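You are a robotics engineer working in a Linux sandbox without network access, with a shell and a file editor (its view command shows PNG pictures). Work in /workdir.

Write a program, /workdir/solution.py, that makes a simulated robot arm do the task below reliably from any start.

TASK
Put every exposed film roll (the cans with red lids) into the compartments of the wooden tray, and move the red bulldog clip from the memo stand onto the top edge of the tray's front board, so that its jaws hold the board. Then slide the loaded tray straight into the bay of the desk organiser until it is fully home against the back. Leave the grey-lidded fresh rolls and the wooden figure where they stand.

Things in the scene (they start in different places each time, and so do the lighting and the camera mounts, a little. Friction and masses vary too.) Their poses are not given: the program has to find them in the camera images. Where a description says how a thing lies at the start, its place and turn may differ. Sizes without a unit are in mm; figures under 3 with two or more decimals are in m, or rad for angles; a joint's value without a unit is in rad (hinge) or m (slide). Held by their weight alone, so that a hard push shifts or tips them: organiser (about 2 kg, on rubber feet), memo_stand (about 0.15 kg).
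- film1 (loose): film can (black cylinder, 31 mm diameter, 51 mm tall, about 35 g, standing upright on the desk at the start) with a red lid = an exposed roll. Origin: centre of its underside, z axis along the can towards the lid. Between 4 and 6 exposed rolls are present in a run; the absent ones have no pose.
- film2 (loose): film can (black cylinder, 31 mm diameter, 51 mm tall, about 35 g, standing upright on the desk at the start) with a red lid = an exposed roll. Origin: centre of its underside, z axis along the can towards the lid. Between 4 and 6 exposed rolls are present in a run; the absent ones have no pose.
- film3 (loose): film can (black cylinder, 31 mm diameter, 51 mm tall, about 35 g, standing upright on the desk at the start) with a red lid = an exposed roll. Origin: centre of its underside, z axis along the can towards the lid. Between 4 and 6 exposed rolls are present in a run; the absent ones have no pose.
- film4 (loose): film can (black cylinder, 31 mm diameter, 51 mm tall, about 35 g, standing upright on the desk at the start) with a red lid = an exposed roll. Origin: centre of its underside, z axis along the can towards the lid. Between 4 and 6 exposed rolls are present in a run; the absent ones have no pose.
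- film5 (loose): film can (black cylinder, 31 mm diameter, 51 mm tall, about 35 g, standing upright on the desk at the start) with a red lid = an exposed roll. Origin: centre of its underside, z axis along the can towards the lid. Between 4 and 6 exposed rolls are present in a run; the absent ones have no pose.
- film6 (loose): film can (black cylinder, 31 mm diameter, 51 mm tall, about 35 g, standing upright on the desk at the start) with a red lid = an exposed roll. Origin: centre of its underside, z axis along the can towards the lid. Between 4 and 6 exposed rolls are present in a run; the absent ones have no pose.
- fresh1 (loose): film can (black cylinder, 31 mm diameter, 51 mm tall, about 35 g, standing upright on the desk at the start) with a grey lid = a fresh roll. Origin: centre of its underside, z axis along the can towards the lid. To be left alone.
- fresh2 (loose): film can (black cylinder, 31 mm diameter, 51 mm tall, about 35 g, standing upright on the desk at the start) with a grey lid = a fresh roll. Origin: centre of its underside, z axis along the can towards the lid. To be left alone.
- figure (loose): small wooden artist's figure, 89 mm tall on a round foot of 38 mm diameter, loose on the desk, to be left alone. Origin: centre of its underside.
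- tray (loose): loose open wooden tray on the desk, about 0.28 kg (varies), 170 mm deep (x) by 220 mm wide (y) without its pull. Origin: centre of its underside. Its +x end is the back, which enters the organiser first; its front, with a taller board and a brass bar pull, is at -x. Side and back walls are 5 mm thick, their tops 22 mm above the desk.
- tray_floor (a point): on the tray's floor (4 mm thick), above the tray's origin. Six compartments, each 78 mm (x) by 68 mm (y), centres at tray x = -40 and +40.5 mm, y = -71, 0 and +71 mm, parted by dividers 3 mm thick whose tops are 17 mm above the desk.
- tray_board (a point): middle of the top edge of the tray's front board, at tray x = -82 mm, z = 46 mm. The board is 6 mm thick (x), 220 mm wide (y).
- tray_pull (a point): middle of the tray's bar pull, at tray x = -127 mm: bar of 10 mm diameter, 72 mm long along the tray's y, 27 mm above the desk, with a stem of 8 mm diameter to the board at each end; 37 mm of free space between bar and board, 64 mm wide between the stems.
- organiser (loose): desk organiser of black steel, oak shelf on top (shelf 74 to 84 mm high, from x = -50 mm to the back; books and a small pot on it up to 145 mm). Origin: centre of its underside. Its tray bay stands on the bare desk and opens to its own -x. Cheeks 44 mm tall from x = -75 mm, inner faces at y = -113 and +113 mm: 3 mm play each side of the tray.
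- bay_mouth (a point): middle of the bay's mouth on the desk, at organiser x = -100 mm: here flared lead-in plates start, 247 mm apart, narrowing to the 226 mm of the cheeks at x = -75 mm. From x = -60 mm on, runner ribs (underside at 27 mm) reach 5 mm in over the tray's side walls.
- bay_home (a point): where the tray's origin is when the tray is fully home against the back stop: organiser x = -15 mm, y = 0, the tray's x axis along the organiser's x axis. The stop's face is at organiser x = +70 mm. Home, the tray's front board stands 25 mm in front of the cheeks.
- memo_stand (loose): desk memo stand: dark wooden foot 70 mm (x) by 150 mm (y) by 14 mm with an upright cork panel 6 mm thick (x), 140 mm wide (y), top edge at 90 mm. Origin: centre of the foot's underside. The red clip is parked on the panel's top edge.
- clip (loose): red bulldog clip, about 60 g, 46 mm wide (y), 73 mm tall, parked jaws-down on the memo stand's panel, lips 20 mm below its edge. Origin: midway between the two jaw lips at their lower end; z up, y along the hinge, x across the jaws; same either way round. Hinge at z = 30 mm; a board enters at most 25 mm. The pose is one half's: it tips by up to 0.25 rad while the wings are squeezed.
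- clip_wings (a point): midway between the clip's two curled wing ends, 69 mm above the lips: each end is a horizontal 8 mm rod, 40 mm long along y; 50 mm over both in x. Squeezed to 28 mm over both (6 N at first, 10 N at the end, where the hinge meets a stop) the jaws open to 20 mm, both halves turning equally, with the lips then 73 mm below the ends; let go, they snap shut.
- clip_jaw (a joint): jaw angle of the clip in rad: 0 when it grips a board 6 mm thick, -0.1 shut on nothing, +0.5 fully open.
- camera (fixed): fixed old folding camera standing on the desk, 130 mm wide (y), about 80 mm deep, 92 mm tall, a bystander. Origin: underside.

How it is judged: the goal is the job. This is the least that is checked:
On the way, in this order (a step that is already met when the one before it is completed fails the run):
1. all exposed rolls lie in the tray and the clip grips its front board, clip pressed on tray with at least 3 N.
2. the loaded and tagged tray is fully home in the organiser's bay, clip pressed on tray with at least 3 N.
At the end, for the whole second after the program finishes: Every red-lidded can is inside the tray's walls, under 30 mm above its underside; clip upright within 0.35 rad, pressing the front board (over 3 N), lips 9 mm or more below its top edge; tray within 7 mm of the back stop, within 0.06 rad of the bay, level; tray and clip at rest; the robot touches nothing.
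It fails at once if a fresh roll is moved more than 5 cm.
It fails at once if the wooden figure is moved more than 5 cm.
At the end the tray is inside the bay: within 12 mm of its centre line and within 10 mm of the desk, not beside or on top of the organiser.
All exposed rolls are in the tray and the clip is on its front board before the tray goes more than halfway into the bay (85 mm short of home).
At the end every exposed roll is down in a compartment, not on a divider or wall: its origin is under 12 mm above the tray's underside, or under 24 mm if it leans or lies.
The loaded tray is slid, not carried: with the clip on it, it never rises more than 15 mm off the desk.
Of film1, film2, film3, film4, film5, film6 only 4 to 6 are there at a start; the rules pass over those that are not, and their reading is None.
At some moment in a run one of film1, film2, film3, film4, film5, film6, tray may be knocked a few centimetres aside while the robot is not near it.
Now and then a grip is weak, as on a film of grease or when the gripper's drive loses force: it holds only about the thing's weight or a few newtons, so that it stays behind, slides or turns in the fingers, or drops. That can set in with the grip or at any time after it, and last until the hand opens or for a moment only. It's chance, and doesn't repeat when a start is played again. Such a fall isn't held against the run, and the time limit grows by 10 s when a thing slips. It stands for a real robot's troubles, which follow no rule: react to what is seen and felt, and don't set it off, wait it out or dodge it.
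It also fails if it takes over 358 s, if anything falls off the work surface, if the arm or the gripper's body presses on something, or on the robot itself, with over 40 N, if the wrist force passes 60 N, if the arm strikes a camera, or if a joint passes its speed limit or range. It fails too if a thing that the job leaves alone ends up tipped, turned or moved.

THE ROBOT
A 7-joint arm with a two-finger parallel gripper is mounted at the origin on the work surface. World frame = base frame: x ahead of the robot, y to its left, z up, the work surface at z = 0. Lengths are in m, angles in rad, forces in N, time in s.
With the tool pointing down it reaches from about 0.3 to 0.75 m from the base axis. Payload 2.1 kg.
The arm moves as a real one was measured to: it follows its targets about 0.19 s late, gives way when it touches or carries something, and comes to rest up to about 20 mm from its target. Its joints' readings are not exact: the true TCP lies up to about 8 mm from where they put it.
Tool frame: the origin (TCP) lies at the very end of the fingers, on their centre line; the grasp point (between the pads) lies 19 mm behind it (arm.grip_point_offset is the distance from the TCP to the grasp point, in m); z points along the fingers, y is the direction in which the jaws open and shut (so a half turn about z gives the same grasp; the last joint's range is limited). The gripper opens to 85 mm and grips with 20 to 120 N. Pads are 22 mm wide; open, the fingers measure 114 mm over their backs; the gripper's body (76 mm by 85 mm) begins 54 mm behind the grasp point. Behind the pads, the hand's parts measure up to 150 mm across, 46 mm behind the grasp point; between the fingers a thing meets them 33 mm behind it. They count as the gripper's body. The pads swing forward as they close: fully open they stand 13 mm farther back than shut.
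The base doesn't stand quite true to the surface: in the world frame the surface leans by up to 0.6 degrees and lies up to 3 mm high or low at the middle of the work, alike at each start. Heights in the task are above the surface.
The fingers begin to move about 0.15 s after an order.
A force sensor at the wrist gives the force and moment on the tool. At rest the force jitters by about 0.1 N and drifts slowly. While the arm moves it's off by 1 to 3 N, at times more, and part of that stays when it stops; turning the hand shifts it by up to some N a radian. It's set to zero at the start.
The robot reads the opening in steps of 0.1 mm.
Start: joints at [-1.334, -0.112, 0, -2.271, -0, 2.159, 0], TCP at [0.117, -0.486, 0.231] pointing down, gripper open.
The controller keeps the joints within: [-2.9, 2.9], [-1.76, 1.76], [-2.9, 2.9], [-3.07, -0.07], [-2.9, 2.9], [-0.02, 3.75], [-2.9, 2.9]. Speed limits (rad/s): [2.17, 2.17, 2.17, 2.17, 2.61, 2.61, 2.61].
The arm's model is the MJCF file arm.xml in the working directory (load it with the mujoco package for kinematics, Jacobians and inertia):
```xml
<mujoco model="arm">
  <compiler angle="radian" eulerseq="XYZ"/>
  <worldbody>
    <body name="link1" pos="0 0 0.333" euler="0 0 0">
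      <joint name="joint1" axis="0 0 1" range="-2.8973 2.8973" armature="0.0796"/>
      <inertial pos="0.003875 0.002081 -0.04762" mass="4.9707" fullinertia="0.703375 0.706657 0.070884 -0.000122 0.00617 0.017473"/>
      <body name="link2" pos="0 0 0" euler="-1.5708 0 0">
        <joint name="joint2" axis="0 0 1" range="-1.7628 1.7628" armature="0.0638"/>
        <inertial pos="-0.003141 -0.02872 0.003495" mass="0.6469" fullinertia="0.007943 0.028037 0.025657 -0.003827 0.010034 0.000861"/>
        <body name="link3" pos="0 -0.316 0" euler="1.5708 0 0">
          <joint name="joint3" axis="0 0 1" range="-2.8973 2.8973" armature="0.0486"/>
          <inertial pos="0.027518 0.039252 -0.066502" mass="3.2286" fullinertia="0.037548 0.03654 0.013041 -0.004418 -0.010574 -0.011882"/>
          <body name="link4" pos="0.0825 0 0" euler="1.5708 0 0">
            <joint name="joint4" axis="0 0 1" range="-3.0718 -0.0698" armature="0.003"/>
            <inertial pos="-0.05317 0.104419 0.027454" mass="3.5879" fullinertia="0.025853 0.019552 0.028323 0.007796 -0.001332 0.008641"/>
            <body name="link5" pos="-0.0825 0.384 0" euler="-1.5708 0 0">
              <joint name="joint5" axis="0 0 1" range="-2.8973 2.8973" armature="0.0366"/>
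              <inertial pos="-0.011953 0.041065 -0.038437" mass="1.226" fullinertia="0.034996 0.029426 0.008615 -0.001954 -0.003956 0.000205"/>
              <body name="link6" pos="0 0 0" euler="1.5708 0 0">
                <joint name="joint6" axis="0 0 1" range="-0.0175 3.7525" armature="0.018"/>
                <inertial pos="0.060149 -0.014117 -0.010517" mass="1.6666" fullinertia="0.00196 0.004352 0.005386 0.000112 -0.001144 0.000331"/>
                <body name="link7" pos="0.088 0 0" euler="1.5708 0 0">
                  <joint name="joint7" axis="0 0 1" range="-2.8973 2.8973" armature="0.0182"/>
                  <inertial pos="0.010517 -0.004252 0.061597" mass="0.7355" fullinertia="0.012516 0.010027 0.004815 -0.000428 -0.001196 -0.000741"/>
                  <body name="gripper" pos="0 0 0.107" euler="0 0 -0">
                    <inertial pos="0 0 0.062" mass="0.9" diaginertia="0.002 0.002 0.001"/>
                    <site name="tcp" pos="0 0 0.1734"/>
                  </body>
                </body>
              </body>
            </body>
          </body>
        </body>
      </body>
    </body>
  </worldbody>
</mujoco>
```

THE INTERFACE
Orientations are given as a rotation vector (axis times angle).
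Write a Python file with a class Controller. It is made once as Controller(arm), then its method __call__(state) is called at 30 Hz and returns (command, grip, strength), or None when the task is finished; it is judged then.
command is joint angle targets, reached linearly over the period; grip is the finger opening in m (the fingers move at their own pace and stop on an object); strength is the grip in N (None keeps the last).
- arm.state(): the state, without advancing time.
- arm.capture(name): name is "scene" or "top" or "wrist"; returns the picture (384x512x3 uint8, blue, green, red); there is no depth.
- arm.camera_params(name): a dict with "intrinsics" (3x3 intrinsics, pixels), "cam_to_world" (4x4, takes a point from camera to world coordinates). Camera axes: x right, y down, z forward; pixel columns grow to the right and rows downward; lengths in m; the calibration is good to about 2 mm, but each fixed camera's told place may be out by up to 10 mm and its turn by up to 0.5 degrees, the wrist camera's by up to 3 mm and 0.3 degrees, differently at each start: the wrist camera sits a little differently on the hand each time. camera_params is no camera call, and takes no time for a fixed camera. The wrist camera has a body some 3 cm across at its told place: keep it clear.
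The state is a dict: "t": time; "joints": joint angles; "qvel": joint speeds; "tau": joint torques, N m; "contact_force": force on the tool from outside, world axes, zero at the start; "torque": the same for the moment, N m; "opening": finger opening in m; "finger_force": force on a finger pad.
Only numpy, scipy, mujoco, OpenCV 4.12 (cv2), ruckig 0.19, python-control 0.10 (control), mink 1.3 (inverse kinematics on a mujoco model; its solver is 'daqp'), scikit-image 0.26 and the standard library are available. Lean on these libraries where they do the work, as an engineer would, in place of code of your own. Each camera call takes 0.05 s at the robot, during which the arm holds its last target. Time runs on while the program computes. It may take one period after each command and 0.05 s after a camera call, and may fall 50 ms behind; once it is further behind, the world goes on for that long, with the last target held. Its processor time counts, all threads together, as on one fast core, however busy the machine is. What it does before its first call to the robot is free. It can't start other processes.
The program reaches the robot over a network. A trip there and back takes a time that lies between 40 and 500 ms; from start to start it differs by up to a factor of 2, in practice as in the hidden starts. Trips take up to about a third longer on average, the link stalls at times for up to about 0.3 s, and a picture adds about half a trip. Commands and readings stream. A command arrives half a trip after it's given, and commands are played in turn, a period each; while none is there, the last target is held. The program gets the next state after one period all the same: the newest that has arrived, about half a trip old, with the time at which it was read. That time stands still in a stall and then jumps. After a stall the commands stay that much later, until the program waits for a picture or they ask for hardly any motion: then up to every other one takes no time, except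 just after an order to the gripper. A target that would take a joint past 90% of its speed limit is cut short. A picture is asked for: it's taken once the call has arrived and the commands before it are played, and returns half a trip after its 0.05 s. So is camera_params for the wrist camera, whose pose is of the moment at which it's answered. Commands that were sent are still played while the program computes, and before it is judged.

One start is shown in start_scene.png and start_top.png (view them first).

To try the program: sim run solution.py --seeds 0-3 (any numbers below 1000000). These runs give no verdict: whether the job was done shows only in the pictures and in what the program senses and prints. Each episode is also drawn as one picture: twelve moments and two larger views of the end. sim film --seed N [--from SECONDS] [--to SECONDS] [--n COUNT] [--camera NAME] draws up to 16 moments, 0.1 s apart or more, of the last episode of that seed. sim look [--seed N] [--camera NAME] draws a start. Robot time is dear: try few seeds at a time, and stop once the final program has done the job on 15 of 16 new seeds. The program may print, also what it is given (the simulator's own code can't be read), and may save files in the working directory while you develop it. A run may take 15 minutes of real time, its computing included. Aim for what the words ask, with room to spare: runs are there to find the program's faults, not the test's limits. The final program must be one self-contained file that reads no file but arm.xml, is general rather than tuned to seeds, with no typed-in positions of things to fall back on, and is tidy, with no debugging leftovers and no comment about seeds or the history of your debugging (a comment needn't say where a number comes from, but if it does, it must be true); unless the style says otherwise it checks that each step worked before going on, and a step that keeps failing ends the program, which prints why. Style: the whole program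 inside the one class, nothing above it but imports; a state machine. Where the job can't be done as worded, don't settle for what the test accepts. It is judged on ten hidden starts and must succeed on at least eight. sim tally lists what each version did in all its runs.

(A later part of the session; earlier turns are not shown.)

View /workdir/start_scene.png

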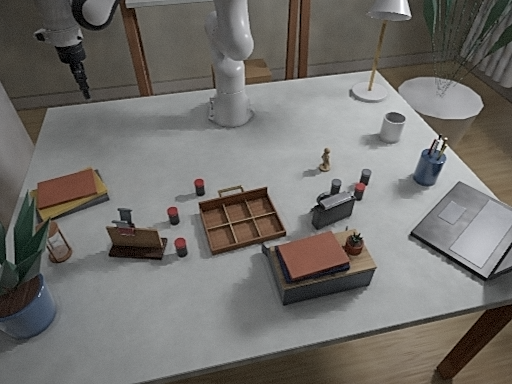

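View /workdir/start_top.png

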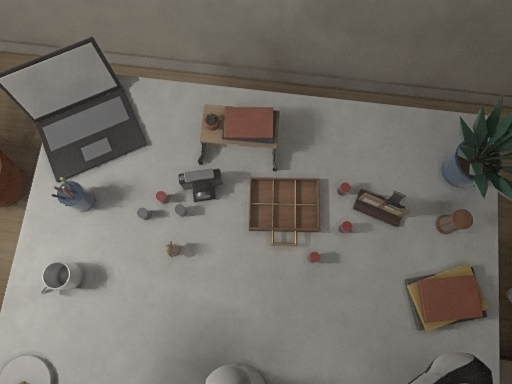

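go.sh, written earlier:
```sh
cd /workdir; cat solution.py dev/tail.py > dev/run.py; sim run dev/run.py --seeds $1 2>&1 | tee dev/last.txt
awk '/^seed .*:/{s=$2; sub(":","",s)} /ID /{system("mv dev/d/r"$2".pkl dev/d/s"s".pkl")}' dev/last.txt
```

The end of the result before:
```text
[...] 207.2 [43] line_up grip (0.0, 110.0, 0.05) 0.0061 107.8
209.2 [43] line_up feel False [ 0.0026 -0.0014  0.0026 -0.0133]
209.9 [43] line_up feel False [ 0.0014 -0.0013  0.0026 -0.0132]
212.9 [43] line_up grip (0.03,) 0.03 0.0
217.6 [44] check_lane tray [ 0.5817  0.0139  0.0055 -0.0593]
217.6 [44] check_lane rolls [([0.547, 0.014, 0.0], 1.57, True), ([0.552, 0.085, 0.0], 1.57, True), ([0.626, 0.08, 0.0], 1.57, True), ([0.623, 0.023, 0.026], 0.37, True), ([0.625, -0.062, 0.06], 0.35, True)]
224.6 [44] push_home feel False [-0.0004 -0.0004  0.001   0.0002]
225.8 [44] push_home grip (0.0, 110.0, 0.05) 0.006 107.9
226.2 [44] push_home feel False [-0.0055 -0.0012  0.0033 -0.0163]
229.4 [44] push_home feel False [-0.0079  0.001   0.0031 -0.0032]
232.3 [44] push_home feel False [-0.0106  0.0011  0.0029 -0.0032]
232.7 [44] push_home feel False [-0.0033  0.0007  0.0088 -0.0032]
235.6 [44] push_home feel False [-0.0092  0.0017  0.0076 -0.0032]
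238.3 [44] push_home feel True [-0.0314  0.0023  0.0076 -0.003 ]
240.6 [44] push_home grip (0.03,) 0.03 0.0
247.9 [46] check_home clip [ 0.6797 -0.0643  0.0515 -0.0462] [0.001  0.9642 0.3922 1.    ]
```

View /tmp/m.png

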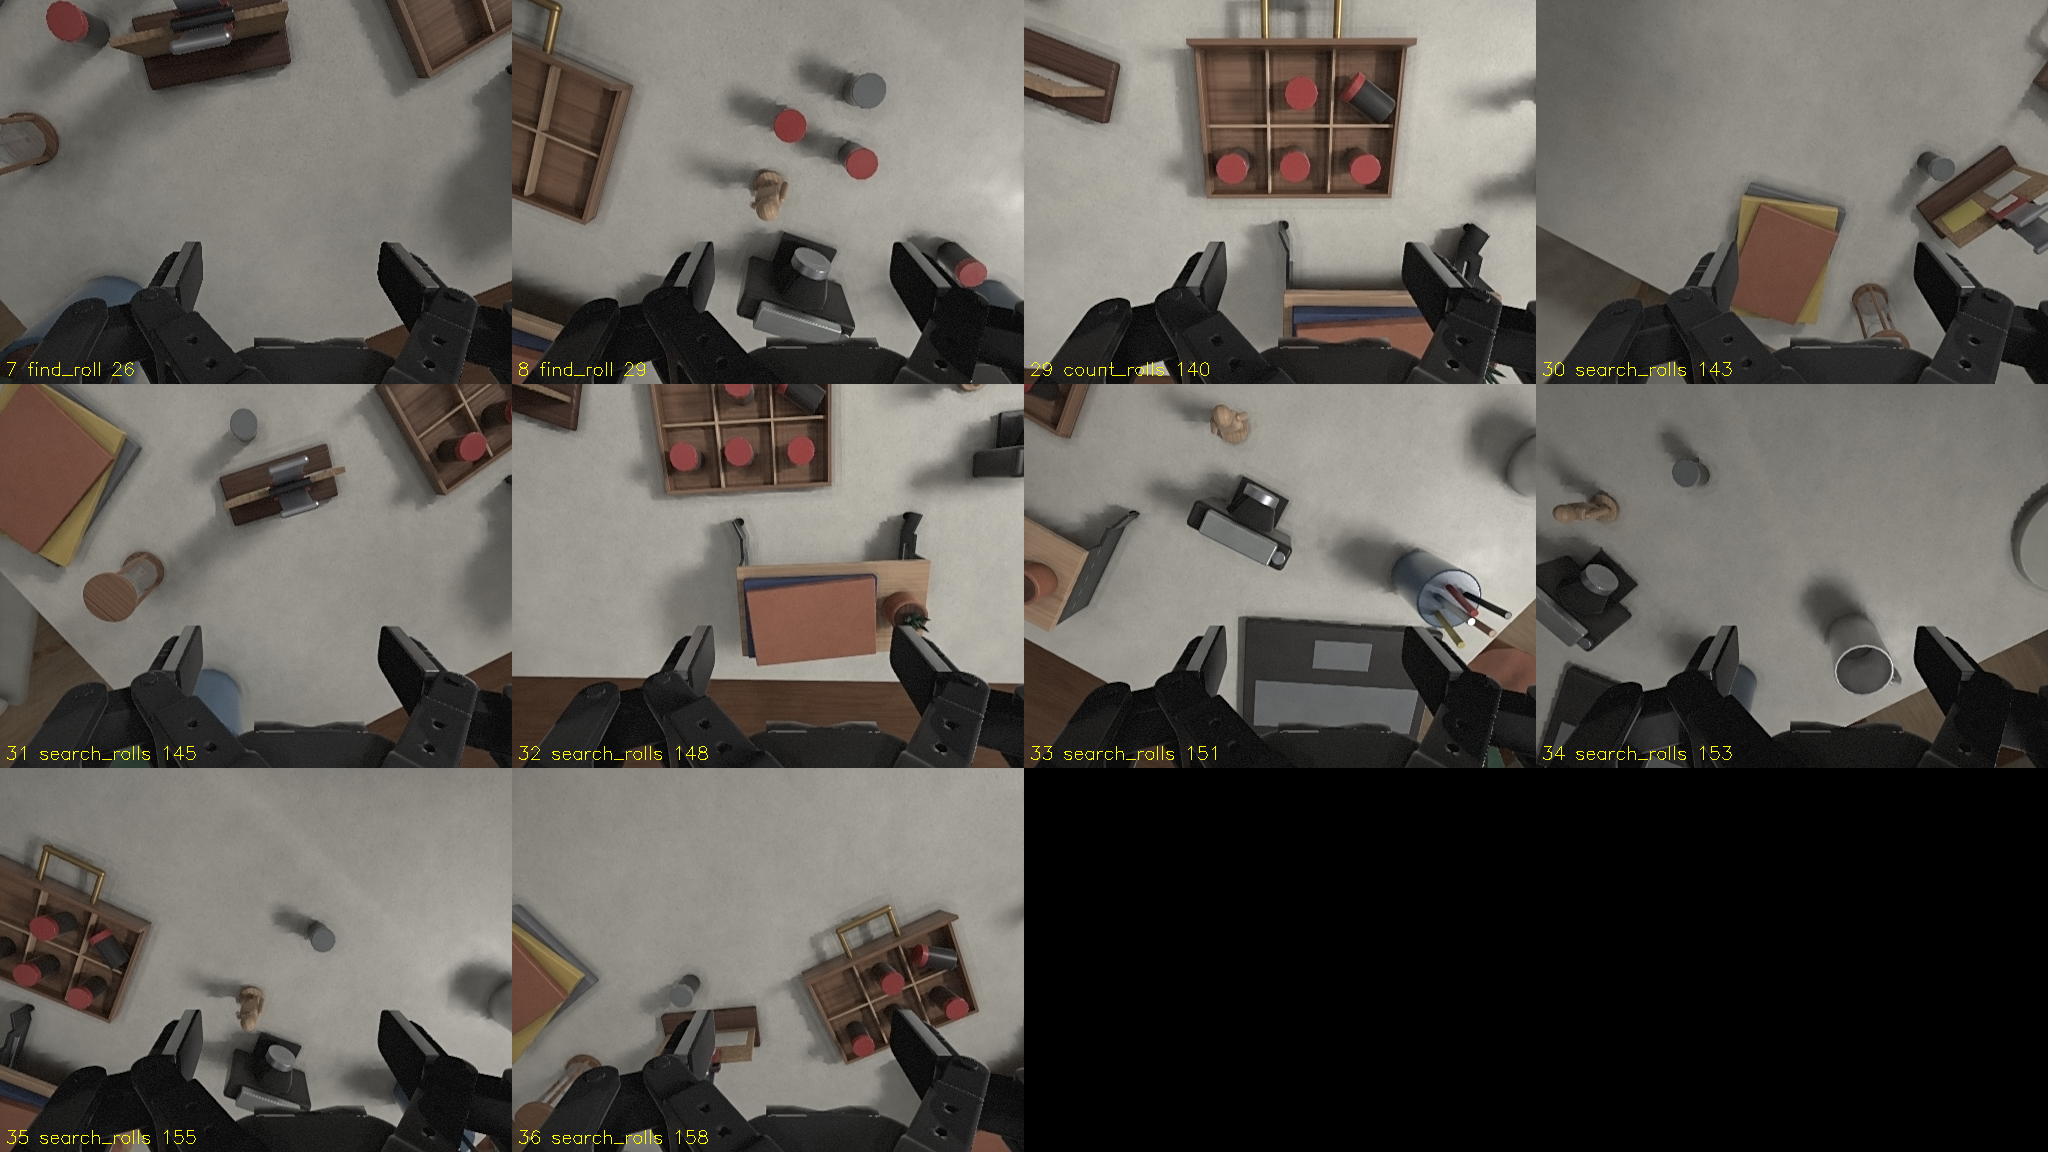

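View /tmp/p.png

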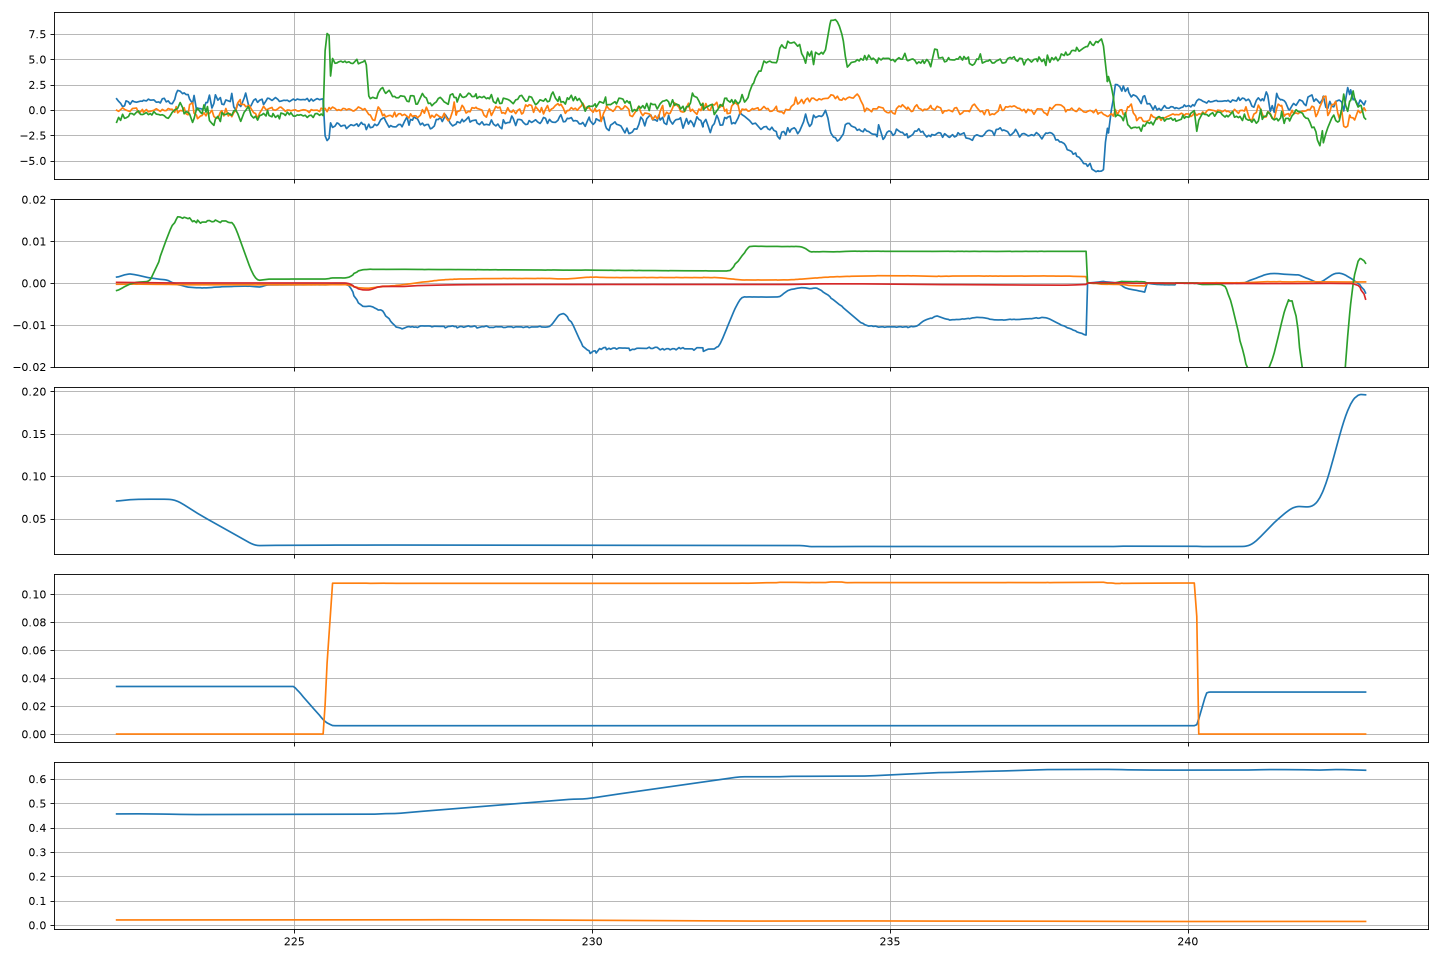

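```bash
cd /workdir && wc -l solution.py && sed -n 1,420p solution.py
```

```bash
cd /workdir && sed -n 420,830p solution.py
```

```bash
cd /workdir && sed -n 830,1300p solution.py
```

```bash
cd /workdir && cat dev/tail.py dev/drop.py dev/go.sh dev/ed.py dev/show.py; sim tally
```

```text
1209 solution.py
import collections
import itertools
import types

import cv2
import mink
import mujoco
import numpy as np
import ruckig
from scipy import ndimage, optimize


class Controller:
    """Loads the exposed rolls, tags the tray with the clip and slides it into the organiser.

    A state machine: each state is a generator that yields once per control period and returns
    the name of the next state. A pose is (x, y, z, yaw); the hand points down, with the
    wrist camera on its -x side. Lengths are in m.
    """

    class Setback(Exception):
        """A step did not work: the reason, and the state to go on with (None gives up)."""

    DT = 1 / 30
    TIME_LIMIT = 350.0
    TRIES = 4

    # The arm's impedance law, joint friction and torque offsets, fitted to recorded motion.
    K_JOINT = np.array([40, 30, 50, 25, 35, 25, 10.0])
    K_FLANGE = np.array([400, 400, 400, 15, 15, 15.0])
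    D_JOINT = np.array([4, 6, 5, 5, 3, 2, 1.0])
    D_FLANGE = np.array([37, 37, 37, 2, 2, 2.0])
    FRICTION = np.array([0.92, 1.0, 0.76, 0.96, 0.5, 0.7, 0.53])
    BIAS = np.array([-0.4, -1.1, 0.35, 0.0, 0.0, -0.2, 0.0])
    SAG = 2.0

    OPEN = 0.085
    TRAVEL_Z = 0.19
    REACH = (0.25, 0.74)
    LAST_JOINT = 2.6
    FINGER_PLAY = 0.019
    HELD_ROLL, HELD_CLIP = (0.02, 0.018, 0.03), (0.028, 0.022, 0.07)    # half sizes and length past the tips

    CAN_RADIUS, CAN_HEIGHT, LID_HEIGHT = 0.0155, 0.051, 0.007
    FLOOR_Z = 0.004
    CELL_HALF = np.array([0.039, 0.034])
    CELLS = np.array([(0.0405, 0), (0.0405, 0.071), (0.0405, -0.071),
                      (-0.04, 0), (-0.04, 0.071), (-0.04, -0.071)])
    BOARD_X, BOARD_Z, PULL_X = -0.082, 0.046, -0.127
    PANEL_Z = 0.09
    CLIP_Y = 0.078          # along the board, clear of the hand when that holds the pull
    CLIP_GRIP = 0.031       # TCP above the edge that the parked clip sits on
    HOME_X = -0.015
    ENTRY_X = -0.185        # the tray's origin in the organiser when its back is at the mouth

    # Boxes (x0, x1, y0, y1, z0, z1) in each thing's own frame.
    TRAY = [(-0.085, 0.085, -0.11, 0.11, 0, 0.022), (-0.085, -0.079, -0.11, 0.11, 0, 0.046)]
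    PULL = (-0.132, -0.085, -0.04, 0.04, 0.022, 0.032)
    SHELF = (-0.05, 0.075, -0.12, 0.12, 0.074, 0.084)
    CHEEKS = [(-0.102, 0.075, 0.113, 0.128, 0, 0.044), (-0.102, 0.075, -0.128, -0.113, 0, 0.044)]
    FOOT = (-0.035, 0.035, -0.075, 0.075, 0, 0.014)

    # The desk map: corner, cell size, and number of cells in x and y.
    MAP_ORIGIN, MAP_STEP, MAP_SHAPE = np.array([0.0, -0.75]), 0.0025, (400, 600)

    def __init__(self, arm):
        cv2.setNumThreads(1)
        self.arm = arm
        self.model = mujoco.MjModel.from_xml_path("arm.xml")
        self.data = mujoco.MjData(self.model)
        self.config = mink.Configuration(self.model)
        self.tool_task = mink.FrameTask("tcp", "site", position_cost=1.0, orientation_cost=0.5)
        self.elbow_task = mink.PostureTask(self.model, cost=[0, 0, 0.05, 0, 0, 0, 0])
        self.elbow_task.set_target(np.zeros(7))

        self.state = arm.state()
        self.forces = collections.deque([np.zeros(3)] * 8, maxlen=8)
        self.q_ref = np.array(self.state["joints"])
        self.command = self.q_ref
        self.trail = collections.deque([self.q_ref] * 14, maxlen=14)
        self.ref = self.hand_pose()
        self.park = self.ref.copy()
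        self.lean = np.zeros(3)
        self.trim, self.nudge = np.zeros(7), np.zeros(7)
        self.trimming, self.frozen = True, False
        self.grip, self.strength = self.OPEN, 30.0

        self.lens = self.mount = None
        self.desk_z = 0.0
        self.tray = self.organiser = self.stand = None
        self.times_seen, self.times_bare, self.vacant = (np.zeros(self.MAP_SHAPE, np.uint8) for _ in range(3))
        self.grey_lids, self.fresh = [], []
        self.leads, self.dismissed, self.upturned, self.loaded = [], [], [], []
        self.roll_count = 0
        self.roll = None
        self.clip_side = 0
        self.tagged = False

        self.states = {step.__name__: step for step in (
            self.calibrate, self.survey, self.find_roll, self.pick_roll, self.topple_roll, self.place_roll,
            self.count_rolls, self.search_rolls, self.pick_clip, self.place_clip, self.check_clip,
            self.check_lane, self.line_up, self.push_home, self.check_home)}
        self.setbacks = collections.Counter()
        self.name, self.step = "calibrate", self.calibrate()

    def __call__(self, state):
        self.state = state
        self.forces.append(np.array(state["contact_force"]))
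        if state["t"] > self.TIME_LIMIT:
            self.report("giving up: out of time")
            return None
        while self.name is not None:
            try:
                next(self.step)
                return self.servo(), self.grip, self.strength
            except StopIteration as done:
                self.setbacks[self.name] = 0
                self.enter(done.value)
            except self.Setback as setback:
                reason, resume = setback.args
                self.setbacks[self.name] += 1
                self.setbacks[reason] += 1
                if self.setbacks[self.name] >= self.TRIES or self.setbacks[reason] > self.TRIES:
                    resume = None
                self.report(reason if resume else "giving up: " + reason)
                self.enter(resume)
        return None

    def enter(self, name):
        self.name = name
        self.step = self.states[name]() if name else None
        self.trimming = True

    def report(self, text):
        print(f"{self.state['t']:6.1f} s  {self.name}: {text}")

    # ------------------------------------------------------------------ states

    def calibrate(self):
        """Correct the wrist camera's place along the jaws from the seam between the shut pads."""
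        yield from self.set_grip(0.0)
        yield from self.hold_still()
        params = self.arm.camera_params("wrist")
        self.lens = np.array(params["intrinsics"])
        self.mount = np.linalg.inv(self.tool_frame(self.arm.state()["joints"])) @ params["cam_to_world"]
        view = yield from self.picture("wrist")
        shifts = np.arange(-0.006, 0.006, 0.0001)
        tool = self.tool_frame(self.state["joints"])

        def strip(y):
            points = [[(-0.011, y + shift, -z) for z in np.arange(0.008, 0.031, 0.002)] for shift in shifts]
            return self.sample(view.value, self.project(view, points @ tool[:3, :3].T + tool[:3, 3])).mean(1)

        contrast = strip(-0.0022) + strip(0.0022) - strip(-0.0007) - strip(0.0007)
        if contrast.max() < 0.15:
            raise self.Setback("the seam between the pads is not visible", "calibrate")
        self.mount[1, 3] -= shifts[contrast > 0.8 * contrast.max()].mean()
        self.grip = self.OPEN
        return "survey"

    def survey(self):
        """Find everything roughly in the top picture, then measure the tray and the organiser."""
        view = yield from self.picture("top")
        ahead, turns = np.array([0.55, 0, 0, 0]), np.arange(-0.9, 0.91, 0.06)
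        for thing in ("organiser", "tray", "stand"):
            pose, score = self.locate(view, thing, ahead, (0.35, 0.55), turns, 0.005)
            if score < 0.45:
                raise self.Setback(f"the {thing} is not in the top picture", "survey")
            setattr(self, thing, pose)
            if thing != "stand":
                boxes = self.TRAY if thing == "tray" else [self.SHELF]
                view.valid[self.silhouette(view, pose, boxes) > 0] = 0
        spots = self.red_spots(view)
        self.leads = [place for place, _ in spots]
        self.roll_count = int(np.clip(sum(redness > 0.22 for _, redness in spots), 4, 6))
        yield from self.look_at_tray()
        yield from self.look_at_organiser()
        self.report(f"{self.roll_count} exposed rolls to load")
        return "find_roll"

    def find_roll(self):
        """Look straight down on the next place where a roll is thought to be."""
        if not self.leads:
            return "count_rolls"
        self.leads.sort(key=lambda lead: np.linalg.norm(lead - self.tray[:2]))
        lead = self.leads.pop(0)
        self.grip = self.OPEN
        yaw = np.arctan2(lead[1], lead[0])
        view = yield from self.look_from(self.compose([*lead, self.TRAVEL_Z + 0.02, yaw], (0.05, 0, 0, 0)))
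        rolls = [roll for roll in self.rolls_in(view) if not self.seated(roll)]
        self.roll = min(rolls, key=lambda roll: self.distance(roll.pose, [lead]), default=None)
        if self.roll is None or self.distance(self.roll.pose, [lead]) > 0.06:
            self.roll = None
            self.dismissed.append(lead)
        places = [roll.pose[:2] for roll in rolls]
        self.leads = [other for other in self.leads if self.distance(other, places) > 0.03] + [
            roll.pose[:2] for roll in rolls if roll is not self.roll and self.distance(roll.pose, self.dismissed) > 0.01]
        if self.roll is None:
            return "find_roll"
        self.roll.neighbours = [roll for roll in rolls if roll is not self.roll]
        return "pick_roll"

    def pick_roll(self):
        """Take the roll with the hand turned to where there is most room."""
        roll = self.roll
        yaw, roll.width = self.roomiest_grasp(roll)
        self.grip = opening = roll.width + self.FINGER_PLAY
        view = yield from self.look_from([*roll.pose[:2], self.TRAVEL_Z - 0.01, yaw])
        seen = min(self.rolls_in(view), key=lambda other: self.distance(other.pose, [roll.pose]), default=None)
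        if seen is None or self.distance(seen.pose, [roll.pose]) > 0.01 or seen.standing != roll.standing:
            self.leads.append(roll.pose[:2])
            raise self.Setback("the roll is not where it was", "find_roll")
        height = 0.026 if roll.standing else 0.003 + 0.02 * abs(seen.pitch)
        grasp = np.r_[seen.pose[:2], seen.pose[2] + height, yaw]
        yield from self.move([*grasp[:2], 0.11, yaw], 0.2)
        yield from self.settle(0.002)
        touched = yield from self.feel(grasp, 0.07 if roll.standing else 0.04, 4.0)
        if touched and self.hand_pose()[2] > grasp[2] + 0.018:
            yield from self.rise()
            self.leads.append(roll.pose[:2])
            raise self.Setback("the hand met something on the way down to a roll", "find_roll")
        yield from self.take_hold(40.0, opening)
        self.stamp_can(self.vacant, seen.pose, 0.026)
        roll.grip_height = self.hand_pose()[2] - grasp[2] + (0.026 if roll.standing else 0.003)
        if self.holds_roll():
            yield from self.move(self.ref + (0, 0, 0.05, 0), 0.12)
            yield from self.rise(until=lambda: not self.holds_roll())
        if not self.holds_roll():
            yield from self.lose_roll()
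        return "topple_roll" if roll.pitch < -1 else "place_roll"

    def topple_roll(self):
        """Lay a roll that has landed on its head down on a free part of the desk."""
        yield from self.look_from([self.REACH[0] + 0.15, 0, 0.3, 0], held=self.HELD_ROLL)
        things = self.standing_things([])
        for box in (self.TRAY[0], self.PULL):
            self.stamp(things, self.tray, box)
        for centre in self.fresh + self.leads:
            self.stamp_can(things, centre, 0.025)
        from_things = self.clearance(things)
        hand = self.lattice((-0.03, 0.03, 0.09, 0.15), (-0.05, 0, 0.05), 0)
        spot = max((np.array([x, y, self.desk_z + 0.02, yaw]) for x in np.arange(0.31, 0.45, 0.02)
                    for y in np.arange(-0.2, 0.21, 0.04) for yaw in (-np.pi / 2, np.pi / 2)),
                   key=lambda pose: from_things(self.to_world(pose, hand)).min())
        yield from self.move([*spot[:2], self.TRAVEL_Z, spot[3]])
        yield from self.lean_to((0, -0.75, 0), 2.0)
        yield from self.move(spot + (0, 0, 0.04, 0), 0.15)
        yield from self.settle(0.003)
        yield from self.feel(spot, 0.025, 2.5)
        yield from self.set_grip(0.06)
        yield from self.move(self.compose(self.ref, (0.06, 0, 0.06, 0)), 0.1)
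        yield from self.rise()
        yield from self.lean_to((0, 0, 0), 2.0)
        self.upturned = []
        self.leads.append(spot[:2])
        return "find_roll"

    def place_roll(self):
        """Stand or lay the roll in an empty compartment and check that it is down in it."""
        def dropped():
            return not self.holds_roll()

        yield from self.move(self.tray_viewpoint(), until=dropped)
        if dropped():
            yield from self.lose_roll()
        view = yield from self.look_at_tray(self.HELD_ROLL)
        x, y = self.emptiest_cell(view)
        x += 0.006 if x < 0 and self.roll.standing else 0
        turn = np.pi / 2 if self.roll.width > 0.04 else 0
        target = self.compose(self.tray, (x, y, self.FLOOR_Z + self.roll.grip_height, turn))
        yield from self.move([*target[:2], 0.14, target[3]], 0.2, until=dropped)
        if not dropped():
            yield from self.move(target + (0, 0, 0.036, 0), 0.15, until=dropped)
        if not dropped():
            yield from self.settle(0.003)
            yield from self.feel(target - (0, 0, 0.012, 0), 0.028, 2.5)
        if dropped():
            yield from self.lose_roll()
        if self.hand_pose()[2] > target[2] + 0.026:
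            yield from self.rise()
            raise self.Setback("the roll met something above the compartment's floor", "place_roll")
        yield from self.set_grip(self.roll.width + (0.012 if self.roll.standing else 0.007))
        self.trimming = True
        yield from self.move(self.ref + (0, 0, 0.055, 0), 0.12)
        self.grip = self.OPEN
        yield from self.inspect_load()
        if self.distance(target, [roll.pose for roll in self.loaded if self.seated(roll)]) > 0.04:
            raise self.Setback("the roll is not down in its compartment", "find_roll")
        self.report(f"{len(self.loaded)} in the tray")
        return "find_roll"

    def count_rolls(self):
        """Make sure that no exposed roll is left on the desk and that all are in compartments."""
        self.grip = self.OPEN
        yield from self.move(self.park)
        view = yield from self.picture("top")
        self.leads = [place for place, _ in self.red_spots(view) if self.distance(place, self.dismissed) > 0.015]
        yield from self.inspect_load()
        if self.leads:
            raise self.Setback("something red is still outside the compartments", "find_roll")
        if len(self.loaded) < self.roll_count:
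            raise self.Setback("a roll is missing", "search_rolls")
        return "check_lane" if self.tagged else "pick_clip"

    def search_rolls(self):
        """Sweep the reachable desk with the wrist camera."""
        for bearing, radius in [(-1.0, 0.5), (-0.6, 0.68), (0, 0.7), (0.6, 0.68), (1.0, 0.5),
                                (0.5, 0.42), (-0.4, 0.42)]:
            view = yield from self.look_from([radius * np.cos(bearing), radius * np.sin(bearing), 0.3, bearing])
            self.leads = [roll.pose[:2] for roll in self.rolls_in(view) if not self.over_tray(roll.pose)]
            if self.leads:
                return "find_roll"
        raise self.Setback("the missing roll is nowhere in sight", None)

    def pick_clip(self):
        """Squeeze the clip's wings and lift it off the memo stand."""
        self.clip_side = self.roomier_side()
        turn = self.clip_side * np.pi / 2
        self.grip = self.OPEN
        view = yield from self.look_from(self.compose(self.stand, (0, self.clip_side * 0.055, 0.24, turn)))
        self.stand = self.measure(view, "stand", self.stand)
        clip = self.clip_on(view, self.compose(self.stand, (0, 0, self.PANEL_Z, 0)), 0.06)
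        if clip is not None:
            view = yield from self.look_from([*clip[:2], self.TRAVEL_Z, clip[3] + turn])
            self.stand = self.measure(view, "stand", self.stand, search=False)
            clip = self.clip_on(view, self.compose(self.stand, (0, 0, self.PANEL_Z, 0)), 0.06)
        if clip is None:
            raise self.Setback("the clip is not on the memo stand", "pick_clip")
        self.grip = 0.07
        grasp = self.compose(clip, (0, 0, self.CLIP_GRIP, turn))
        yield from self.move(grasp + (0, 0, 0.035, 0), 0.08)
        yield from self.settle(0.001)
        if (yield from self.feel(grasp, 0.03, 4.0)):
            yield from self.rise()
            raise self.Setback("the hand met something on the way down to the clip", "pick_clip")
        self.trimming = True
        yield from self.settle(0.001)
        yield from self.take_hold(40.0, 0.062, pace=0.04)
        if self.holds_clip():
            yield from self.move(grasp + (0, 0, 0.035, 0), 0.03, until=lambda: not self.holds_clip())
        if not self.holds_clip():
            yield from self.set_grip(0.07, pace=0.05)
            yield from self.rise()
            raise self.Setback("the clip's wings are not held squeezed", "pick_clip")
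        yield from self.rise()
        return "place_clip"

    def place_clip(self):
        """Lower the open jaws over the front board until the hinge meets its edge, and let go."""
        for height in (0.2, 0.165):
            view = yield from self.look_from(self.board_viewpoint(height), held=self.HELD_CLIP, speed=0.2)
            self.tray = self.measure(view, "tray", self.tray)
        if self.state["opening"] < 0.02:
            raise self.Setback("the clip fell out of the hand", "pick_clip")
        if not self.holds_clip():
            yield from self.set_grip(0.0, 80.0)
            raise self.Setback("the clip's jaws are not open", "place_clip")
        target = self.compose(self.clip_place(), (0, 0, self.CLIP_GRIP, self.clip_side * np.pi / 2))
        yield from self.move(target + (0, 0, 0.042, 0), 0.08)
        yield from self.settle(0.001)
        touched = yield from self.feel(target - (0, 0, 0.016, 0), 0.018, 2.5)
        if touched and self.hand_pose()[2] > target[2] + 0.019:
            yield from self.rise()
            raise self.Setback("the clip's lips did not pass the board's edge", "place_clip")
        # The wing ends drop as they spread, so the hand leans down to keep the clip seated.
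        yield from self.move(self.ref - (0, 0, 0.003, 0), 0.02)
        yield from self.set_grip(0.066, pace=0.04)
        self.trimming = True
        yield from self.move(self.ref + (0, 0, 0.045, 0), 0.06)
        return "check_clip"

    def check_clip(self):
        self.grip = self.OPEN
        view = yield from self.look_from(self.board_viewpoint(0.165))
        self.tray = self.measure(view, "tray", self.tray)
        if self.clip_on(view, self.clip_place(), 0.02) is None:
            raise self.Setback("the clip is not upright on the front board", "check_clip")
        self.tagged = True
        self.report("the clip is on the front board")
        return "check_lane"

    def check_lane(self):
        """Check the load and see whether the tray stands square in front of the bay."""
        self.grip = self.OPEN
        yield from self.inspect_load()
        if self.leads:
            raise self.Setback("a roll has left its compartment", "find_roll")
        if len(self.loaded) < self.roll_count:
            raise self.Setback("a roll is missing from the tray", "count_rolls")
        x, y, _, yaw = self.relative(self.organiser, self.tray)
        self.report(f"the tray is {1e3 * y:.1f} mm and {yaw:.3f} rad off the bay's line")
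        square = abs(y + 0.085 * yaw) < 0.005 and abs(yaw) < 0.03
        return "push_home" if square and x > self.ENTRY_X - 0.13 else "line_up"

    def line_up(self):
        """Slide the tray by its pull onto the bay's centre line, round whatever stands near."""
        self.setbacks["line-ups"] += 1
        if self.setbacks["line-ups"] > self.TRIES:
            raise self.Setback("the tray will not line up with the bay", None)
        if self.setbacks["line-ups"] == 1:
            for side in (-1, 1):
                yield from self.look_from(self.compose(self.organiser, (self.ENTRY_X - 0.03, side * 0.16, 0.28, 0)))
            yield from self.look_at_tray()
        path = self.plan_slide()
        yield from self.take_pull()
        for pose in path:
            if (yield from self.feel(self.pull_grasp(pose, press=0.002), 0.05, 11.0, turn=0.3, along=False)):
                yield from self.release_pull()
                raise self.Setback("the tray met something while being lined up", "check_lane")
        for _ in range(2):
            miss = self.pull_grasp(path[-1]) - self.hand_pose()
            yield from self.move(self.ref + np.clip(miss * (1, 1, 0, 1), -0.03, 0.03), 0.03, turn=0.2)
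            yield from self.wait(0.6)
        yield from self.release_pull()
        return "check_lane"

    def push_home(self):
        """Push the tray straight in until the back stop holds it."""
        def slide(x, speed, limit, press=0.002, tare=None):
            goal = self.pull_grasp(self.compose(self.organiser, (x, 0, 0, 0)), press)
```

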